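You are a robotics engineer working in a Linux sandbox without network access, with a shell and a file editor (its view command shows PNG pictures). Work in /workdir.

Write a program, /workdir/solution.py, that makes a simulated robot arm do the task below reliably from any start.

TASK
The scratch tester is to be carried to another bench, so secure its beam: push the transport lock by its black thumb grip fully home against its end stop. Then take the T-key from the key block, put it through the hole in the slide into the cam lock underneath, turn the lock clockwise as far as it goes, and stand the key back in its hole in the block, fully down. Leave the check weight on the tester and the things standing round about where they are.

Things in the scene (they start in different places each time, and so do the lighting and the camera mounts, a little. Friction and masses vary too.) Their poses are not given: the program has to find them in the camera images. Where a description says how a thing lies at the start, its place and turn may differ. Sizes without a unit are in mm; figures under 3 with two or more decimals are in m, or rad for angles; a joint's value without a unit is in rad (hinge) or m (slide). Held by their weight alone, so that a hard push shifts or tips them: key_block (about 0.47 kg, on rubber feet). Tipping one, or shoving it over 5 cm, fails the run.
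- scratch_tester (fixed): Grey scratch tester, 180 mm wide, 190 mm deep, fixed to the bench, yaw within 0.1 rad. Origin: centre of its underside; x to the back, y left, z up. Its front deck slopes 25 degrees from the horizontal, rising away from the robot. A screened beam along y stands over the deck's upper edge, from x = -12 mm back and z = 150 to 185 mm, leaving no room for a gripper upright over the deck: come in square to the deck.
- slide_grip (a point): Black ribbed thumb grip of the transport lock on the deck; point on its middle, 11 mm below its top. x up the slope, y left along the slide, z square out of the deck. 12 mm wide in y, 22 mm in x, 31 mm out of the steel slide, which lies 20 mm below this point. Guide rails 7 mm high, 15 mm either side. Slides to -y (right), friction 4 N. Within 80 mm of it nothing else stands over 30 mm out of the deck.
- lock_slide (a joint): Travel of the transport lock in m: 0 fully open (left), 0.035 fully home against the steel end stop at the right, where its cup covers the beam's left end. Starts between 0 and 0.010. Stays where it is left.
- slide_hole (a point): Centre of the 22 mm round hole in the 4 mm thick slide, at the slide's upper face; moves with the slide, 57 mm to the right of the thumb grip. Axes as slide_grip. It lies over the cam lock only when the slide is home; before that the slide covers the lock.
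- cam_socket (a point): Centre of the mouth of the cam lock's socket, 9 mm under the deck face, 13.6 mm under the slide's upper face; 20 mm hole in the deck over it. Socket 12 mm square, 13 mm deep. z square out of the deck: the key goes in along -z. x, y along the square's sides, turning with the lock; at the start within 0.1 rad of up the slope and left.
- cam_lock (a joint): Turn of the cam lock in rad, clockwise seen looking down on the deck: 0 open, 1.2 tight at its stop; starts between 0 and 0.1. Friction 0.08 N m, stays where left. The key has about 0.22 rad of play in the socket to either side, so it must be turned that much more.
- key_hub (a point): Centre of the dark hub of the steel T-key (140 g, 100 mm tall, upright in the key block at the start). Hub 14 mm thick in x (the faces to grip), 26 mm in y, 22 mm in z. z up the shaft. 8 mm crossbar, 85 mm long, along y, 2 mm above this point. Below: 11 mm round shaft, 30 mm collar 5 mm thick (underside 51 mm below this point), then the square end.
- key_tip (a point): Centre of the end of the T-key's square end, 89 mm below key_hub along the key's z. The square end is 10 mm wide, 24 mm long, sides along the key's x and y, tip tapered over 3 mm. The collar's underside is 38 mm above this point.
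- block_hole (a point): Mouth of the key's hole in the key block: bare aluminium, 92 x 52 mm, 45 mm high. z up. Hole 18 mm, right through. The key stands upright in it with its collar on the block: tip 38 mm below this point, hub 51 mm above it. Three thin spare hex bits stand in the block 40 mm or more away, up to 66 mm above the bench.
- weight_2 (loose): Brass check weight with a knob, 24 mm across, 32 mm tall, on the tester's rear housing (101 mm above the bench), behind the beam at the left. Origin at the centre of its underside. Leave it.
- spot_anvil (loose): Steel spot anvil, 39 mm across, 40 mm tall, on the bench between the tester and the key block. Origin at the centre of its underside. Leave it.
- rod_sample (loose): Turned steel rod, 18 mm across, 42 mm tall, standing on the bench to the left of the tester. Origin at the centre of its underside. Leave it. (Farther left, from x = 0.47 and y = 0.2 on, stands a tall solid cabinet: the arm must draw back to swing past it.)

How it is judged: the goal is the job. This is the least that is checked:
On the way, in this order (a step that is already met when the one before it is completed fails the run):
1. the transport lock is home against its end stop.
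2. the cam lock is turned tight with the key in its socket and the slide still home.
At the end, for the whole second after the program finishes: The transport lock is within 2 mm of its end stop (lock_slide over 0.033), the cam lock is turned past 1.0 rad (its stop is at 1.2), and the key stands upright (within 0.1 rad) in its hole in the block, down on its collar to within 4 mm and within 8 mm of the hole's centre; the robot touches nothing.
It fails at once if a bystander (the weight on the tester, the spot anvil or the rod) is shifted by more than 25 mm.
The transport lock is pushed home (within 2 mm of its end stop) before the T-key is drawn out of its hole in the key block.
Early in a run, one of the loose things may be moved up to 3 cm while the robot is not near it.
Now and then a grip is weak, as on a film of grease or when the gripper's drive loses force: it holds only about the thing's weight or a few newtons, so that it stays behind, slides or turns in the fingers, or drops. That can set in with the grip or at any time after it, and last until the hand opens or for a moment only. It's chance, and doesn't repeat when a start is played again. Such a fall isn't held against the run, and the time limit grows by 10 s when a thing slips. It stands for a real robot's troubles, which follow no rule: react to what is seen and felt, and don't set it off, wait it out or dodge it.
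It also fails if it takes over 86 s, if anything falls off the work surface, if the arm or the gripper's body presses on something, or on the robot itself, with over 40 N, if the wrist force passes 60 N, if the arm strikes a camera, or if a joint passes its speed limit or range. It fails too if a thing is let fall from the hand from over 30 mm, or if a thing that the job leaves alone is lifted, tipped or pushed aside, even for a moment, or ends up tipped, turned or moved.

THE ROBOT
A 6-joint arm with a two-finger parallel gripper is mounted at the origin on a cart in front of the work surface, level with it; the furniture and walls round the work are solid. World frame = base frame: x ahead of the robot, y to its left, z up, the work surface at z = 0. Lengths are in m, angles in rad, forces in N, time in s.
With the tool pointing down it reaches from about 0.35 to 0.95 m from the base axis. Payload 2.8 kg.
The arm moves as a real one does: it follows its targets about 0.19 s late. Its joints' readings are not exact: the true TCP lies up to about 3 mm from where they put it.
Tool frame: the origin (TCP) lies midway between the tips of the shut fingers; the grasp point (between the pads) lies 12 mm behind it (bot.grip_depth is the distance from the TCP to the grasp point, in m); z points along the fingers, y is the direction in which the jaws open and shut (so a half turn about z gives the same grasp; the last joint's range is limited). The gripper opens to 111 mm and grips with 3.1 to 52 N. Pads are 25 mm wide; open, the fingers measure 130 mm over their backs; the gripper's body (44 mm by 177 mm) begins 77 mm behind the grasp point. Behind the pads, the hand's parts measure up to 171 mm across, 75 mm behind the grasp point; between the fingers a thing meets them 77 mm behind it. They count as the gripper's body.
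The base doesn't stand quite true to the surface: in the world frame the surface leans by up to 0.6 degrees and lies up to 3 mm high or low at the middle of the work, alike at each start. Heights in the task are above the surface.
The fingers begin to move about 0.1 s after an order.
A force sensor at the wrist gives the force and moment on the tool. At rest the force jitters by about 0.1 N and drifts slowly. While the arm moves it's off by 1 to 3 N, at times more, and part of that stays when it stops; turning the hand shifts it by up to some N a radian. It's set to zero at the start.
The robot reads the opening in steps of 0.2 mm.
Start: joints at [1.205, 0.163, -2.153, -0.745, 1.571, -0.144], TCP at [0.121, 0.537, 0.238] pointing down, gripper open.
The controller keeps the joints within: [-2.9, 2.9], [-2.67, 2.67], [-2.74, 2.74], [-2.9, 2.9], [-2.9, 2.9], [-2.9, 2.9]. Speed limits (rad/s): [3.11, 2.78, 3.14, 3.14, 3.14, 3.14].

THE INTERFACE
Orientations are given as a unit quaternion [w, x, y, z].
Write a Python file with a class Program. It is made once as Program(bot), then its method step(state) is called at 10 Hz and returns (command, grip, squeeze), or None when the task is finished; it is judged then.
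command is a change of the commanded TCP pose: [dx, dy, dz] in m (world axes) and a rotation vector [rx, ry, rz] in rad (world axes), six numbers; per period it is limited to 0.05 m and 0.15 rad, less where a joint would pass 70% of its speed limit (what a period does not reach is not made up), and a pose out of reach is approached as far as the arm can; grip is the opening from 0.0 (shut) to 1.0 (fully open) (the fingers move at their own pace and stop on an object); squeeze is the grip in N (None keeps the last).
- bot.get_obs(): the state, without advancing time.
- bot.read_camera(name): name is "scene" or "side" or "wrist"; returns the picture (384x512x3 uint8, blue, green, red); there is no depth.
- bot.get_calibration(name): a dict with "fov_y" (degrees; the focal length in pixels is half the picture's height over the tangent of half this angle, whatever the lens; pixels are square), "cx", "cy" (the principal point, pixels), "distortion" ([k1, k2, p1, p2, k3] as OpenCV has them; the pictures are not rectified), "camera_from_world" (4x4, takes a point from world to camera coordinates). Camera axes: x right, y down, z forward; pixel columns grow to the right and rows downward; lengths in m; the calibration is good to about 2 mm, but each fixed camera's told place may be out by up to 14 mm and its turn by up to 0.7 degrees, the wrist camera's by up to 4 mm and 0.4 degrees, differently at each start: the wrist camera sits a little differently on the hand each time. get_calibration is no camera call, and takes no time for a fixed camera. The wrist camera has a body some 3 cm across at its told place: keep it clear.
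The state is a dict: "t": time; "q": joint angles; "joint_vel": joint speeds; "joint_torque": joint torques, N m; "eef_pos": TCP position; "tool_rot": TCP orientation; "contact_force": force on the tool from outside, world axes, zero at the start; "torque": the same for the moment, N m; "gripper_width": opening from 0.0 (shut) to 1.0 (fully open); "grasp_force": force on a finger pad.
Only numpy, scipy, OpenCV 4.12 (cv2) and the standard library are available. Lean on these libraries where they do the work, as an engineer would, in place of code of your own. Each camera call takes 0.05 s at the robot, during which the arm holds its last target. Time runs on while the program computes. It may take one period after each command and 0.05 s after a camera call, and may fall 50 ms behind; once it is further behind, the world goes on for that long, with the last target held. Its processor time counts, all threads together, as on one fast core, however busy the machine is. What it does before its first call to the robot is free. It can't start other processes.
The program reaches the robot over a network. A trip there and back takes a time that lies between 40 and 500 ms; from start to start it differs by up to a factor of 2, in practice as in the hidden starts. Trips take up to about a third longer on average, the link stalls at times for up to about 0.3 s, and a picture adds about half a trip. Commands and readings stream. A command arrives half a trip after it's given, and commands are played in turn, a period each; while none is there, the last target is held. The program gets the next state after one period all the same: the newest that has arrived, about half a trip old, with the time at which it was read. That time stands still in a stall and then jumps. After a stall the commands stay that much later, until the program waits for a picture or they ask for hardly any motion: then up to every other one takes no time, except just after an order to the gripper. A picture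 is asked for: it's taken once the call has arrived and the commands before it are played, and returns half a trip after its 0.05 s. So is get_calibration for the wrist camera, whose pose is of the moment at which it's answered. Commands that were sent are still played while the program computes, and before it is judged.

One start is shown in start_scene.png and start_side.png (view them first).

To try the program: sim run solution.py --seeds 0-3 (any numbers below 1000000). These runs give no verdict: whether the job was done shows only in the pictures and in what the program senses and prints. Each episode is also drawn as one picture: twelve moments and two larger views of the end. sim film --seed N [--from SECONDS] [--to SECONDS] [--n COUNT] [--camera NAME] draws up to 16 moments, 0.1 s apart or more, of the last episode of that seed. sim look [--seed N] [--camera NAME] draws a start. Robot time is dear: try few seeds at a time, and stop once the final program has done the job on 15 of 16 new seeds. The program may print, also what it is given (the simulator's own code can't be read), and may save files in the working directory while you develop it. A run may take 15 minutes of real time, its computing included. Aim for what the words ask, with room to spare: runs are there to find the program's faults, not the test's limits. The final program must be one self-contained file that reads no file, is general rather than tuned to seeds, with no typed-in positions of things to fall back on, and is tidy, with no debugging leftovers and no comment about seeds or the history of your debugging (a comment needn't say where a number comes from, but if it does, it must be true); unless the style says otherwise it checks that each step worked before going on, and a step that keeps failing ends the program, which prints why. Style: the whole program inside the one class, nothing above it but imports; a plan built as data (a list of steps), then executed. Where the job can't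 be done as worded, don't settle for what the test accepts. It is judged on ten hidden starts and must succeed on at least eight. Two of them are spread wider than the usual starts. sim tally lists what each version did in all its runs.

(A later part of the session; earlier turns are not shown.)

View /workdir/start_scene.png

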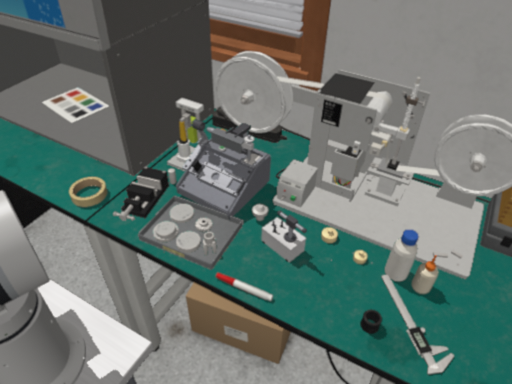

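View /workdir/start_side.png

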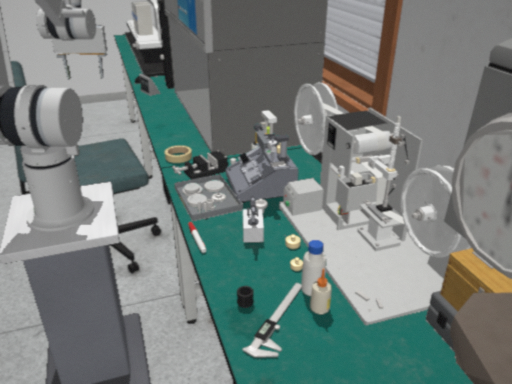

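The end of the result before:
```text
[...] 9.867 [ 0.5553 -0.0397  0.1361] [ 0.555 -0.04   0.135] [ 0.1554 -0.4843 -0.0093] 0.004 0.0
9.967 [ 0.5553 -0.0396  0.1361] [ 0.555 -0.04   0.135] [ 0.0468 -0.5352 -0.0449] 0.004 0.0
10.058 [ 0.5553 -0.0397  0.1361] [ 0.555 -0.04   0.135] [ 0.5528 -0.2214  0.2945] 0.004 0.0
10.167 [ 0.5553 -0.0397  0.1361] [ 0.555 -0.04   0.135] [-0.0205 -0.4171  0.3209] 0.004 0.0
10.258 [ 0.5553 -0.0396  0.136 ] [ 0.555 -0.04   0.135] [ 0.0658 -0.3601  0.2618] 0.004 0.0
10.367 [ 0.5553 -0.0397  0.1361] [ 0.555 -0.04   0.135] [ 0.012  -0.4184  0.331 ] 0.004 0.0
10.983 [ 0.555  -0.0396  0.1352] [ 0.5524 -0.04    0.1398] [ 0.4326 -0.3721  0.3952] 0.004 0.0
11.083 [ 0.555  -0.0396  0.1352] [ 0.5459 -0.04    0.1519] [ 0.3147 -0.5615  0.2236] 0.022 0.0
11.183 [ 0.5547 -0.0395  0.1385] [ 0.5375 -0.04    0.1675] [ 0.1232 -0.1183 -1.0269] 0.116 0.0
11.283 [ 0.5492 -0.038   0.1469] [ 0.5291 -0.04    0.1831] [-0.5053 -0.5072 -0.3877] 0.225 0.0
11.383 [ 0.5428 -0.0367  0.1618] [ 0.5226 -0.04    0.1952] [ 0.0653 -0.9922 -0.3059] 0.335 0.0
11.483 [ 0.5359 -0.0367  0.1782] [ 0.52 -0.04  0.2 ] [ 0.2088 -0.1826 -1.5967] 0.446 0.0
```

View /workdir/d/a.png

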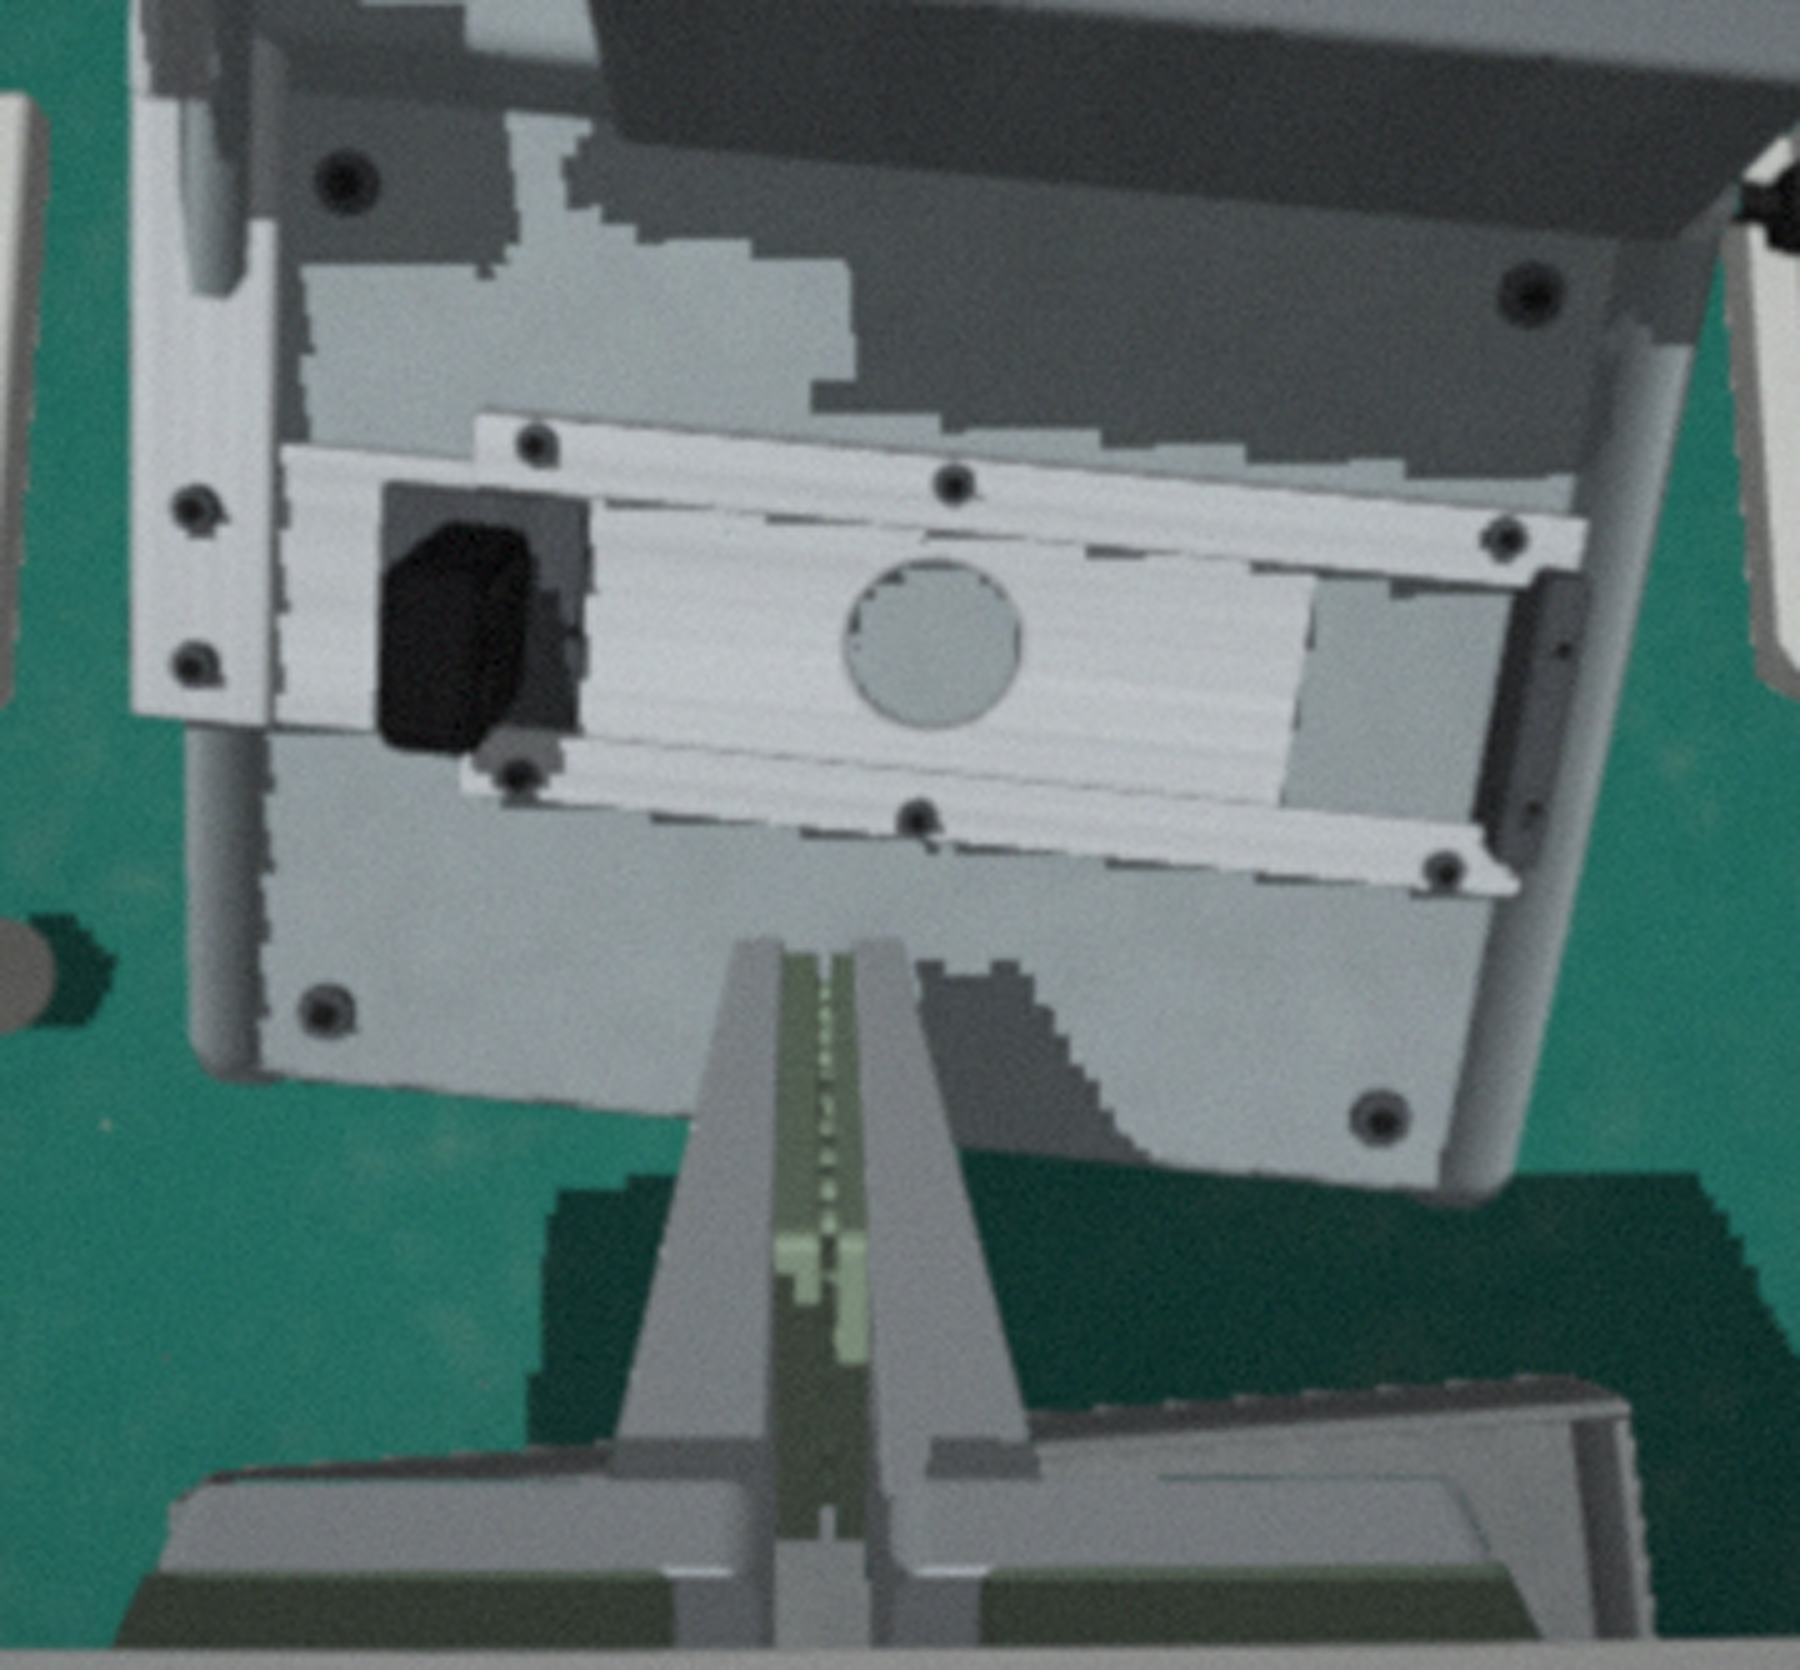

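```bash
cd /workdir; cat > ba.py <<'E'
import pickle,numpy as np,cv2
from scipy.spatial.transform import Rotation as Rot
from scipy.optimize import least_squares
np.set_printoptions(precision=2,suppress=True,linewidth=150)
P,L=pickle.load(open('d/ex1_255735.pkl','rb'))
G={4:[(1404,167),(1717,196),(1394,395),(1683,424),(1455,237),(1565,247),(1710,261),(1448,327),(1555,338),(1697,352),(1364,254),(1362,296),(1560,291)],
5:[(343,941),(754,979),(334,1232),(705,1270),(409,1031),(555,1045),(745,1063),(403,1148),(542,1163),(726,1181),(291,1054),(290,1109),(547,1102)],
6:[(1342,941),(1816,986),(1334,1272),(1756,1315),(1418,1045),(1585,1061),(1805,1083),(1411,1178),(1570,1195),(1781,1216),(1282,1071),(1281,1134),(1577,1126)],
9:[(317,456),(322,136),(550,475),(588,161),(377,415),(382,304),(389,143),(472,423),(482,313),(495,152),(399,500),(442,504),(433,306)]}
def cen(im,u,v):
    g=cv2.GaussianBlur(np.log(im.astype(np.float32).mean(2)+5),(0,0),1.2)
    x,y=int(round(u)),int(round(v));w=g[y-2:y+3,x-2:x+3];j,i=np.unravel_index(w.argmin(),w.shape);x+=i-2;y+=j-2
    f=lambda a,b,c:.5*(a-c)/(a-2*b+c)
    return x+f(*g[y,x-1:x+2]),y+f(*g[y-1:y+2,x])
obs={}
for k,v in G.items():
    a=(np.array(v)%[1024,768])/2.-.25
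    obs[k]=np.array([cen(P[k][1],*p) for p in a[:12]]+[a[12]])
c=P[4][2];f=192/np.tan(np.radians(c['fov_y'])/2);K=np.array([[f,0,c['cx']],[0,f,c['cy']],[0,0,1]])
def res(x):
    X=x[6:].reshape(-1,3);r=[x[:3]/.005*.3,x[3:6]/.002*.3]
    for k in G:
        T=P[k][2]['camera_from_world'];Y=Rot.from_rotvec(x[:3]).apply(X@T[:3,:3].T+T[:3,3])+x[3:6]
        r.append((cv2.projectPoints(Y,np.zeros(3),np.zeros(3),K,c['distortion'])[0][:,0]-obs[k]).ravel())
    return np.concatenate(r)
r=least_squares(res,np.r_[np.zeros(6),np.tile([.6,-.04,.06],13)],x_scale='jac');print(r.x[:6]*1000,np.std(r.fun))
X=r.x[6:].reshape(-1,3);print(X*1000)
o=X[4:10].mean(0);n=np.linalg.svd(X[:4]-X[:4].mean(0))[2][2];n*=np.sign(n[2]);y=X[[0,2,4,7]].mean(0)-X[[1,3,6,9]].mean(0);y-=n*(n@y);y/=np.linalg.norm(y);R=np.c_[np.cross(y,n),y,n]
print(Rot.from_matrix(R).as_euler('ZYX',degrees=True),o*1000);print((X-o)@R*1000)
E
python3 ba.py
```

```text
[-8.68 -1.87 -2.87  1.28 -2.57 -0.35] 0.38213386725406673
[[ 656.73   15.55   90.9 ]
 [ 641.58 -125.41   91.79]
 [ 559.45   25.85   43.74]
 [ 544.6  -115.71   42.65]
 [ 625.92   -7.01   84.63]
 [ 620.58  -56.98   85.21]
 [ 613.87 -122.61   84.91]
 [ 588.38   -3.03   66.69]
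 [ 582.66  -52.98   66.22]
 [ 575.75 -118.68   66.51]
 [ 619.33   34.86   80.88]
 [ 601.46   36.68   72.48]
 [ 604.23  -55.09   70.39]]
[ -6.08 -26.25   0.05] [601.2  -60.22  75.69]
[[ 49.05  81.22  -7.3 ]
 [ 49.33 -60.56  -6.33]
 [-59.54  81.16  -6.33]
 [-59.82 -61.19  -7.29]
 [ 20.95  55.53  -0.41]
 [ 21.19   5.27   0.16]
 [ 21.31 -60.71  -0.18]
 [-20.84  55.5    0.19]
 [-21.41   5.24  -0.01]
 [-21.2  -60.83   0.26]
 [  9.43  96.46   1.05]
 [-10.39  96.38   1.46]
 [ -0.13   5.41  -5.85]]
```

```bash
cd /workdir; cat > t3.py <<'E'
import pickle,numpy as np,cv2
P,L=pickle.load(open('d/ex1_255735.pkl','rb'))
u=lambda i,y,x:cv2.resize(P[i][1][y:y+170,x:x+190],None,fx=5,fy=5,interpolation=cv2.INTER_CUBIC)
cv2.imwrite('d/a.png',np.hstack([u(11,110,150),u(12,70,160)]))
E
python3 t3.py
```

View /workdir/d/a.png

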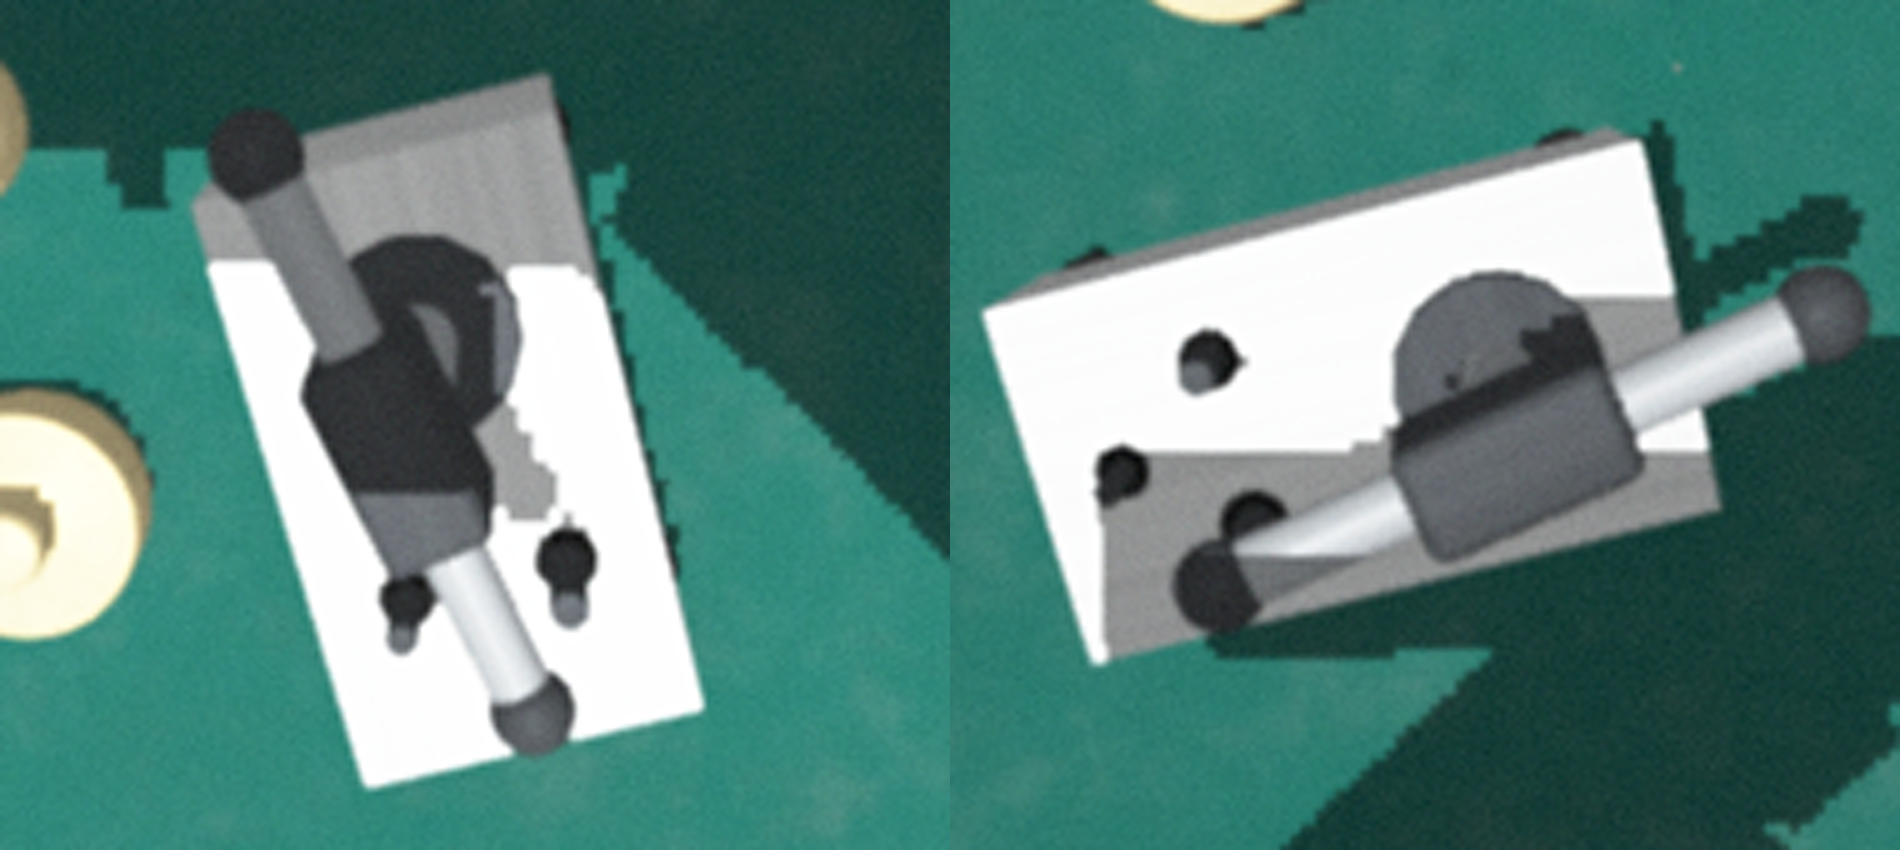

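```bash
cd /workdir; cat > percept.py <<'E'
import cv2
import numpy as np
from scipy import ndimage
from scipy.optimize import least_squares
from scipy.spatial import cKDTree
from scipy.spatial.transform import Rotation


class Program:
    SLOPE = np.radians(25)
    DECK_HEIGHT = 0.068
    SCREWS = np.array([[49.2, 71, 1], [49.2, -71, 1], [-59.7, 71, 1], [-59.7, -71, 1],
                       [21, 45, 8], [21, -5, 8], [21, -71, 8],
                       [-21, 45, 8], [-21, -5, 8], [-21, -71, 8]]) / 1000
    SLIDE_SCREWS = np.array([[10, 86, 9], [-10, 86, 9]]) / 1000
    HUB_HEIGHT = 0.096
    BALL_Y, BALL_R, BAR_R, BAR_Z = 0.0375, 0.0052, 0.004, 0.002

    @staticmethod
    def pose(position=(0, 0, 0), rotvec=(0, 0, 0)):
        T = np.eye(4)
        T[:3, :3] = Rotation.from_rotvec(rotvec).as_matrix()
        T[:3, 3] = position
        return T

    @staticmethod
    def apply(T, points):
        return np.asarray(points) @ T[:3, :3].T + T[:3, 3]

    def project(self, camera, points):
        """Pixels of points given in the frame in which the camera has the pose `camera`."""
        p = (np.asarray(points) - camera[:3, 3]) @ camera[:3, :3]
        xy = p[..., :2] / p[..., 2:]
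        r2 = (xy ** 2).sum(-1, keepdims=True)
        return xy * (1 + r2 * (self.lens[0] + r2 * self.lens[1])) * self.K[0, 0] + self.K[:2, 2]

    def rays(self, camera, pixels):
        xy = cv2.undistortPoints(np.array(pixels, float).reshape(-1, 1, 2), self.K, self.lens)[:, 0]
        return np.c_[xy, np.ones(len(xy))] @ camera[:3, :3].T

    @staticmethod
    def dark_spots(image):
        """Sub-pixel centres of the small, round, dark spots in a picture."""
        g = cv2.GaussianBlur(np.log(image.astype(np.float32).mean(2) + 5), (0, 0), 1.3)
        gy, gx = np.gradient(g)
        (gyy, gxy), gxx = np.gradient(gy), np.gradient(gx, axis=1)
        curve = (gxx + gyy) / 2 - np.hypot((gxx - gyy) / 2, gxy)
        v, u = np.nonzero((g == ndimage.minimum_filter(g, 5)) & (curve > 0.025))
        hessian = np.array([[gxx[v, u], gxy[v, u]], [gxy[v, u], gyy[v, u]]]).T
        shift = np.linalg.solve(hessian, np.c_[gx[v, u], gy[v, u]][..., None])[..., 0]
        return np.c_[u, v] - np.clip(shift, -1, 1)

    def search_deck(self, view):
        camera, spots = view['tool'] @ self.eye, view['spots']
        rays, tree, best = self.rays(camera, spots), cKDTree(spots), (0, None)
        for yaw in np.arange(-0.24, 0.25, 0.02):
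            deck = self.pose(rotvec=(0, 0, yaw)) @ self.pose(rotvec=(0, -self.SLOPE, 0))
            screws = self.apply(deck, self.SCREWS)
            origins = np.vstack([camera[:3, 3] - s + rays * (self.DECK_HEIGHT + s[2] - camera[2, 3]) / rays[:, 2:]
                                 for s in screws[[5, 6, 8]]])
            miss = tree.query(self.project(camera, origins[:, None] + screws), distance_upper_bound=6)[0]
            score = np.clip(1 - (miss / 6) ** 2, 0, 1).sum(1)
            if score.max() > best[0]:
                deck[:3, 3] = origins[score.argmax()]
                best = (score.max(), deck)
        return best

    def match(self, camera, points, spots, radius):
        miss, index = cKDTree(spots).query(self.project(camera, points))
        return points[miss < radius], spots[index[miss < radius]]

    def register(self, view, deck):
        """Pair the screws with a view's spots, starting from a rough pose of the deck."""
        camera = np.linalg.inv(deck) @ view['tool'] @ self.eye
        offsets = (view['spots'][:, None] - self.project(camera, self.SCREWS)).reshape(-1, 2)
        offsets = offsets[np.linalg.norm(offsets, axis=1) < 30]
        if len(offsets) < 6:
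            return False
        votes = cKDTree(offsets).query_ball_point(offsets, 4, return_length=True)
        near = np.linalg.norm(offsets - offsets[votes.argmax()], axis=1) < 4
        miss, index = cKDTree(view['spots']).query(self.project(camera, self.SCREWS) + offsets[near].mean(0))
        points, pixels = self.SCREWS[miss < 7], view['spots'][index[miss < 7]]
        for radius in (3, 1.5):
            if len(points) < 6:
                return False
            fit = least_squares(lambda x: np.r_[(self.project(self.pose(x[:3], x[3:]) @ camera, points) - pixels).ravel(), x[3:] / 0.03],
                                np.zeros(6), loss='soft_l1', x_scale=0.001)
            camera = self.pose(fit.x[:3], fit.x[3:]) @ camera
            points, pixels = self.match(camera, self.SCREWS, view['spots'], radius)
        view.update(points=points, pixels=pixels, over_deck=camera)
        return len(points) >= 6

    def key_outline(self, camera):
        """Points on the key's visible outline, with a second point outward of each (key frame)."""
        eye = camera[:3, 3]
        unit = lambda v: v / np.linalg.norm(v, axis=-1, keepdims=True)
        a = np.linspace(0, 2 * np.pi, 36, endpoint=False)
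        ring = np.c_[np.cos(a), np.sin(a), 0 * a]
        parts = []
        for side in (-1, 1):
            centre = np.array([0, side * self.BALL_Y, self.BAR_Z])
            across = unit(np.cross(eye - centre, [0, 1, 0]))
            n = ring[:, :1] * across + ring[:, 1:2] * unit(np.cross(eye - centre, across))
            n = n[n[:, 1] * side > -0.35]
            parts.append((centre + self.BALL_R * n, n))
            axis = np.outer(side * np.linspace(0.018, 0.029, 6), [0, 1, 0]) + [0, 0, self.BAR_Z]
            parts += [(axis + s * self.BAR_R * across, np.tile(s * across, (6, 1))) for s in (-1, 1)]
        rim = 0.015 * ring
        rim[:, 2] = np.where(((eye - rim) * ring).sum(1) > 0, -0.051, -0.046)
        seen = np.ones(len(rim), bool)
        for size, z in (((0.008, 0.014, 0.012), 0), ((0.006, 0.044, 0.006), self.BAR_Z), ((0.006, 0.006, 0.018), -0.028)):
            box = np.array(np.meshgrid(*[(-s, s) for s in size])).reshape(3, -1).T + [0, 0, z]
            hull = cv2.convexHull(self.project(camera, box).astype(np.float32))
            seen &= [cv2.pointPolygonTest(hull, tuple(p), False) < 0 for p in self.project(camera, rim)]
        parts.append((rim[seen], ring[seen]))
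        return np.vstack([p for p, n in parts]), np.vstack([n for p, n in parts])

    def key_edges(self, view, key, reach):
        """Seek the picture's edges across the outline of a key at the given pose."""
        camera = np.linalg.inv(key) @ view['tool'] @ self.eye
        points, normals = self.key_outline(camera)
        uv = self.project(camera, points)
        n = self.project(camera, points + 0.001 * normals) - uv
        n /= np.linalg.norm(n, axis=1, keepdims=True)
        offsets = np.arange(-reach - 1, reach + 1.1, 0.25)
        grid = (uv[:, None] + offsets[:, None] * n[:, None]).astype(np.float32)
        profile = cv2.remap(view['colour'], grid, None, cv2.INTER_LINEAR, borderMode=cv2.BORDER_REPLICATE)
        slope = np.linalg.norm(profile[:, 8:] - profile[:, :-8], axis=2)
        offsets = offsets[4:-4]
        best = (slope * np.exp(-0.5 * (offsets / reach) ** 2)).argmax(1)
        good = (slope[np.arange(len(best)), best] > 0.5) & (best > 0) & (best < len(offsets) - 1)
        return points[good], (uv + offsets[best, None] * n)[good], n[good], len(points)

    def fit_key(self, views, key, spread, reaches=(6, 4, 2.5, 2)):
        """Refine a key pose; `spread` says how far it may be out along and about its axes."""
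        x = np.zeros(6)
        for reach in reaches:
            found = [self.key_edges(v, key @ self.pose(x[:3], x[3:]), reach) for v in views]
            cameras = [np.linalg.inv(key) @ v['tool'] @ self.eye for v in views]

            def errors(x):
                move = self.pose(x[:3], x[3:])
                return np.concatenate([((self.project(c, self.apply(move, p)) - uv) * n).sum(1)
                                       for c, (p, uv, n, _) in zip(cameras, found)] + [x / spread])
            fit = least_squares(errors, x, loss='soft_l1', f_scale=0.5, x_scale=spread, max_nfev=5)
            x = fit.x
        support = (np.abs(fit.fun[:-6]) < 0.8).sum() / sum(f[3] for f in found)
        return key @ self.pose(x[:3], x[3:]), support

    def search_key(self, view, height):
        """Likely poses of an upright key in a view, best first."""
        camera, cell = view['tool'] @ self.eye, 0.0015
        rays = self.rays(camera, [(0, 0), (511, 0), (0, 383), (511, 383)])
        corners = camera[:3, 3] + rays * (height - camera[2, 3]) / rays[:, 2:]
        xs, ys = [np.arange(lo, hi, cell) for lo, hi in zip(corners.min(0)[:2], corners.max(0)[:2])]
        b, g, r = cv2.split(cv2.GaussianBlur(view['image'].astype(np.float32), (0, 0), 1.5) + 5)
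        maps = cv2.merge([np.log(g), np.clip(np.abs(np.log(g / r)) + np.abs(np.log(g / b)) - 0.2, 0, 0.5)])

        def plan_view(z):
            grid = np.stack(np.meshgrid(xs, ys, [z]), -1)[:, :, 0]
            flat = cv2.remap(maps, self.project(camera, grid).astype(np.float32), None, cv2.INTER_LINEAR, borderValue=(4, 0.5))
            return np.pad(flat, ((30, 30), (30, 30), (0, 0)), mode='edge').transpose(2, 0, 1).copy()

        def at(flat, distance, angle):
            i, j = 30 + round(distance * np.sin(angle) / cell), 30 + round(distance * np.cos(angle) / cell)
            return flat[:, i:i + len(ys), j:j + len(xs)]
        top, base = plan_view(height + self.BAR_Z), plan_view(height - 0.051)
        hub = at(top, 0, 0)
        block = np.mean([at(base, 0.02, a) for a in np.arange(8) * np.pi / 4], 0)
        common = np.clip(block[0] - hub[0], -1, 0.7) - 3 * block[1] - 2 * hub[1]
        yaws, scores = np.arange(0, np.pi, 0.07), []
        for yaw in yaws:
            score = common.copy()
            for angle in (yaw + np.pi / 2, yaw - np.pi / 2):
                ball, bar, boss = (at(top, d, angle) for d in (self.BALL_Y, 0.025, 0.008))
                beyond = at(top, 0.0445, angle)
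                score += (np.minimum(bar[0] - ball[0], 0.6) + np.minimum(bar[0] - boss[0], 0.6) - 2 * (ball[1] + bar[1])
                          + np.minimum(np.abs(beyond[0] - ball[0]) + beyond[1], 0.4))
            scores.append(score)
        scores = np.array(scores)
        best = scores.max(0)
        i, j = np.nonzero(best == ndimage.maximum_filter(best, 7))
        order = np.argsort(-best[i, j])[:3]
        self.dbg = best[i, j][order]
        return [self.pose((xs[j[k]], ys[i[k]], height), (0, 0, yaws[scores[:, i[k], j[k]].argmax()])) for k in order]

    @staticmethod
    def colour(image):
        b, g, r = cv2.split(np.sqrt(cv2.GaussianBlur(image.astype(np.float32), (0, 0), 0.7)))
        return cv2.merge([(b + g + r) / 3, g - r, (b - r) / 2])
E
cat > t4.py <<'E'
import pickle,time
from percept import *
np.set_printoptions(precision=4,suppress=True,linewidth=150)
P,L=pickle.load(open('d/ex1_255735.pkl','rb'))
s=Program();c=P[4][2];f=192/np.tan(np.radians(c['fov_y'])/2);s.K=np.array([[f,0,c['cx']],[0,f,c['cy']],[0,0,1]]);s.lens=c['distortion']
def view(i):
    st=P[i][3];T=s.pose(st['eef_pos'],Rotation.from_quat(st['tool_rot'],scalar_first=True).as_rotvec());return dict(image=P[i][1],tool=T,spots=s.dark_spots(P[i][1]),colour=s.colour(P[i][1]))
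s.eye=np.linalg.inv(P[2][2]['camera_from_world']@view(2)['tool'])
for i in (4,5,6,9,10):
    t=time.time();v=view(i);t1=time.time();sc,d=s.search_deck(v);t2=time.time();print(i,len(v['spots']),sc,d[:3,3],s.register(v,d),len(v.get('points',[])),t1-t,t2-t1,time.time()-t2)
    if 'points' in v:print((s.project(v['over_deck'],v['points'])-v['pixels']).T.round(1))
out=[]
for i in (10,11,12,4):
    v=view(i);t=time.time();C=s.search_key(v,.096);print(i,time.time()-t,s.dbg)
    for j,k in enumerate(C):
        t=time.time();k2,sup=s.fit_key([v],k,np.array([.005,.005,.003,.01,.01,.1]));print(k[:3,3],k2[:3,3],Rotation.from_matrix(k2[:3,:3]).as_euler('xyz'),sup,time.time()-t)
        if j==0:
            im=cv2.resize(v['image'],None,fx=5,fy=5,interpolation=cv2.INTER_CUBIC);cam=np.linalg.inv(k2)@v['tool']@s.eye
            for p in s.project(cam,s.key_outline(cam)[0]):cv2.circle(im,tuple((p*5+2).astype(int)),2,(0,0,255),-1)
            out.append(cv2.getRectSubPix(im,(800,800),tuple(s.project(cam,[0,0,0.])*5)))
cv2.imwrite('d/a.png',np.hstack(out[1:3]))
E
python3 t4.py
```

View /workdir/d/a.png

```text
4 78 9.95082421550848 [ 0.6046 -0.0506  0.068 ] True 10 0.016409635543823242 0.014139890670776367 0.006583452224731445
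[[-0.2  0.1  0.1 -0.4  0.  -0.2  0.1  0.3 -0.   0.1]
 [-0.1  0.   0.2  0.4 -0.   0.2  0.2  0.1 -0.6 -0.4]]
5 54 9.878803942930968 [ 0.6066 -0.0512  0.068 ] True 10 0.012709856033325195 0.010019779205322266 0.0060825347900390625
[[-0.1 -0.1  0.  -0.3  0.  -0.2  0.2  0.2 -0.1  0.2]
 [-0.1 -0.1  0.   0.4  0.1  0.1  0.3  0.2 -0.5 -0.4]]
6 44 9.90445860857772 [ 0.606  -0.0513  0.068 ] True 10 0.011535882949829102 0.007736682891845703 0.0053768157958984375
[[-0.3 -0.   0.  -0.3  0.4 -0.2  0.1  0.3 -0.1  0.1]
 [-0.1 -0.3  0.   0.5  0.   0.1  0.4  0.3 -0.4 -0.5]]
9 47 9.878033290240992 [ 0.6053 -0.05    0.068 ] True 10 0.014824628829956055 0.009167909622192383 0.007326602935791016
[[-0.1  0.2  0.3 -0.1 -0.1  0.2  0.2  0.2 -0.5 -0.2]
 [-0.1 -0.3  0.  -0.1  0.1  0.2  0.  -0.1  0.2  0.1]]
10 13 3.975495840958727 [ 0.6056 -0.0533  0.068 ] False 0 0.01331639289855957 0.0050427913665771484 0.0001480579376220703
10 0.06569933891296387 [3.9 3.9 3.9]
[ 0.4917 -0.3718  0.096 ] [ 0.4934 -0.3704  0.0955] [-0.0005 -0.0086  0.4301] 0.9195402298850575 0.01443028450012207
[ 0.4962 -0.3673  0.096 ] [ 0.4934 -0.3703  0.0957] [-0.0008 -0.0091  0.4284] 0.8505747126436781 0.01774144172668457
[ 0.4947 -0.3688  0.096 ] [ 0.4934 -0.3703  0.0956] [-0.0009 -0.0073  0.4282] 0.8505747126436781 0.015339851379394531
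11 0.027070045471191406 [3.9 3.9 3.9]
[ 0.4904 -0.3697  0.096 ] [ 0.4926 -0.3691  0.0967] [-0.0022 -0.0149  0.4306] 0.9770114942528736 0.017992019653320312
[ 0.4919 -0.3697  0.096 ] [ 0.4927 -0.3692  0.0967] [-0.0016 -0.014   0.4304] 0.9770114942528736 0.013401269912719727
[ 0.4889 -0.3697  0.096 ] [ 0.4926 -0.3691  0.0968] [-0.0013 -0.0155  0.4302] 0.9770114942528736 0.016429662704467773
12 0.02281808853149414 [3.7841 3.7046 2.4626]
[ 0.4984 -0.3702  0.096 ] [ 0.4974 -0.3711  0.0959] [-0.0002 -0.      0.2778] 0.4235294117647059 0.011716127395629883
[ 0.4909 -0.3717  0.096 ] [ 0.4923 -0.3727  0.097 ] [0.0005 0.0076 0.4314] 0.9302325581395349 0.01311349868774414
[ 0.3739 -0.2862  0.096 ] [ 0.3726 -0.286   0.096 ] [-0.0001  0.0007  1.8682] 0.12121212121212122 0.012622594833374023
4 0.04483366012573242 [3.6557 3.6242 3.4904]
[ 0.7156 -0.1676  0.096 ] [ 0.7159 -0.1695  0.0925] [0.0732 0.0302 0.3531] 0.5 0.015998125076293945
[ 0.6091 -0.0056  0.096 ] [ 0.6131 -0.0019  0.0794] [0.0064 0.0025 0.4891] 0.4175824175824176 0.023936986923217773
[ 0.6586 -0.0251  0.096 ] [ 0.6564 -0.0265  0.1025] [ 0.0961 -0.0224  2.1083] 0.3595505617977528 0.012737751007080078
```

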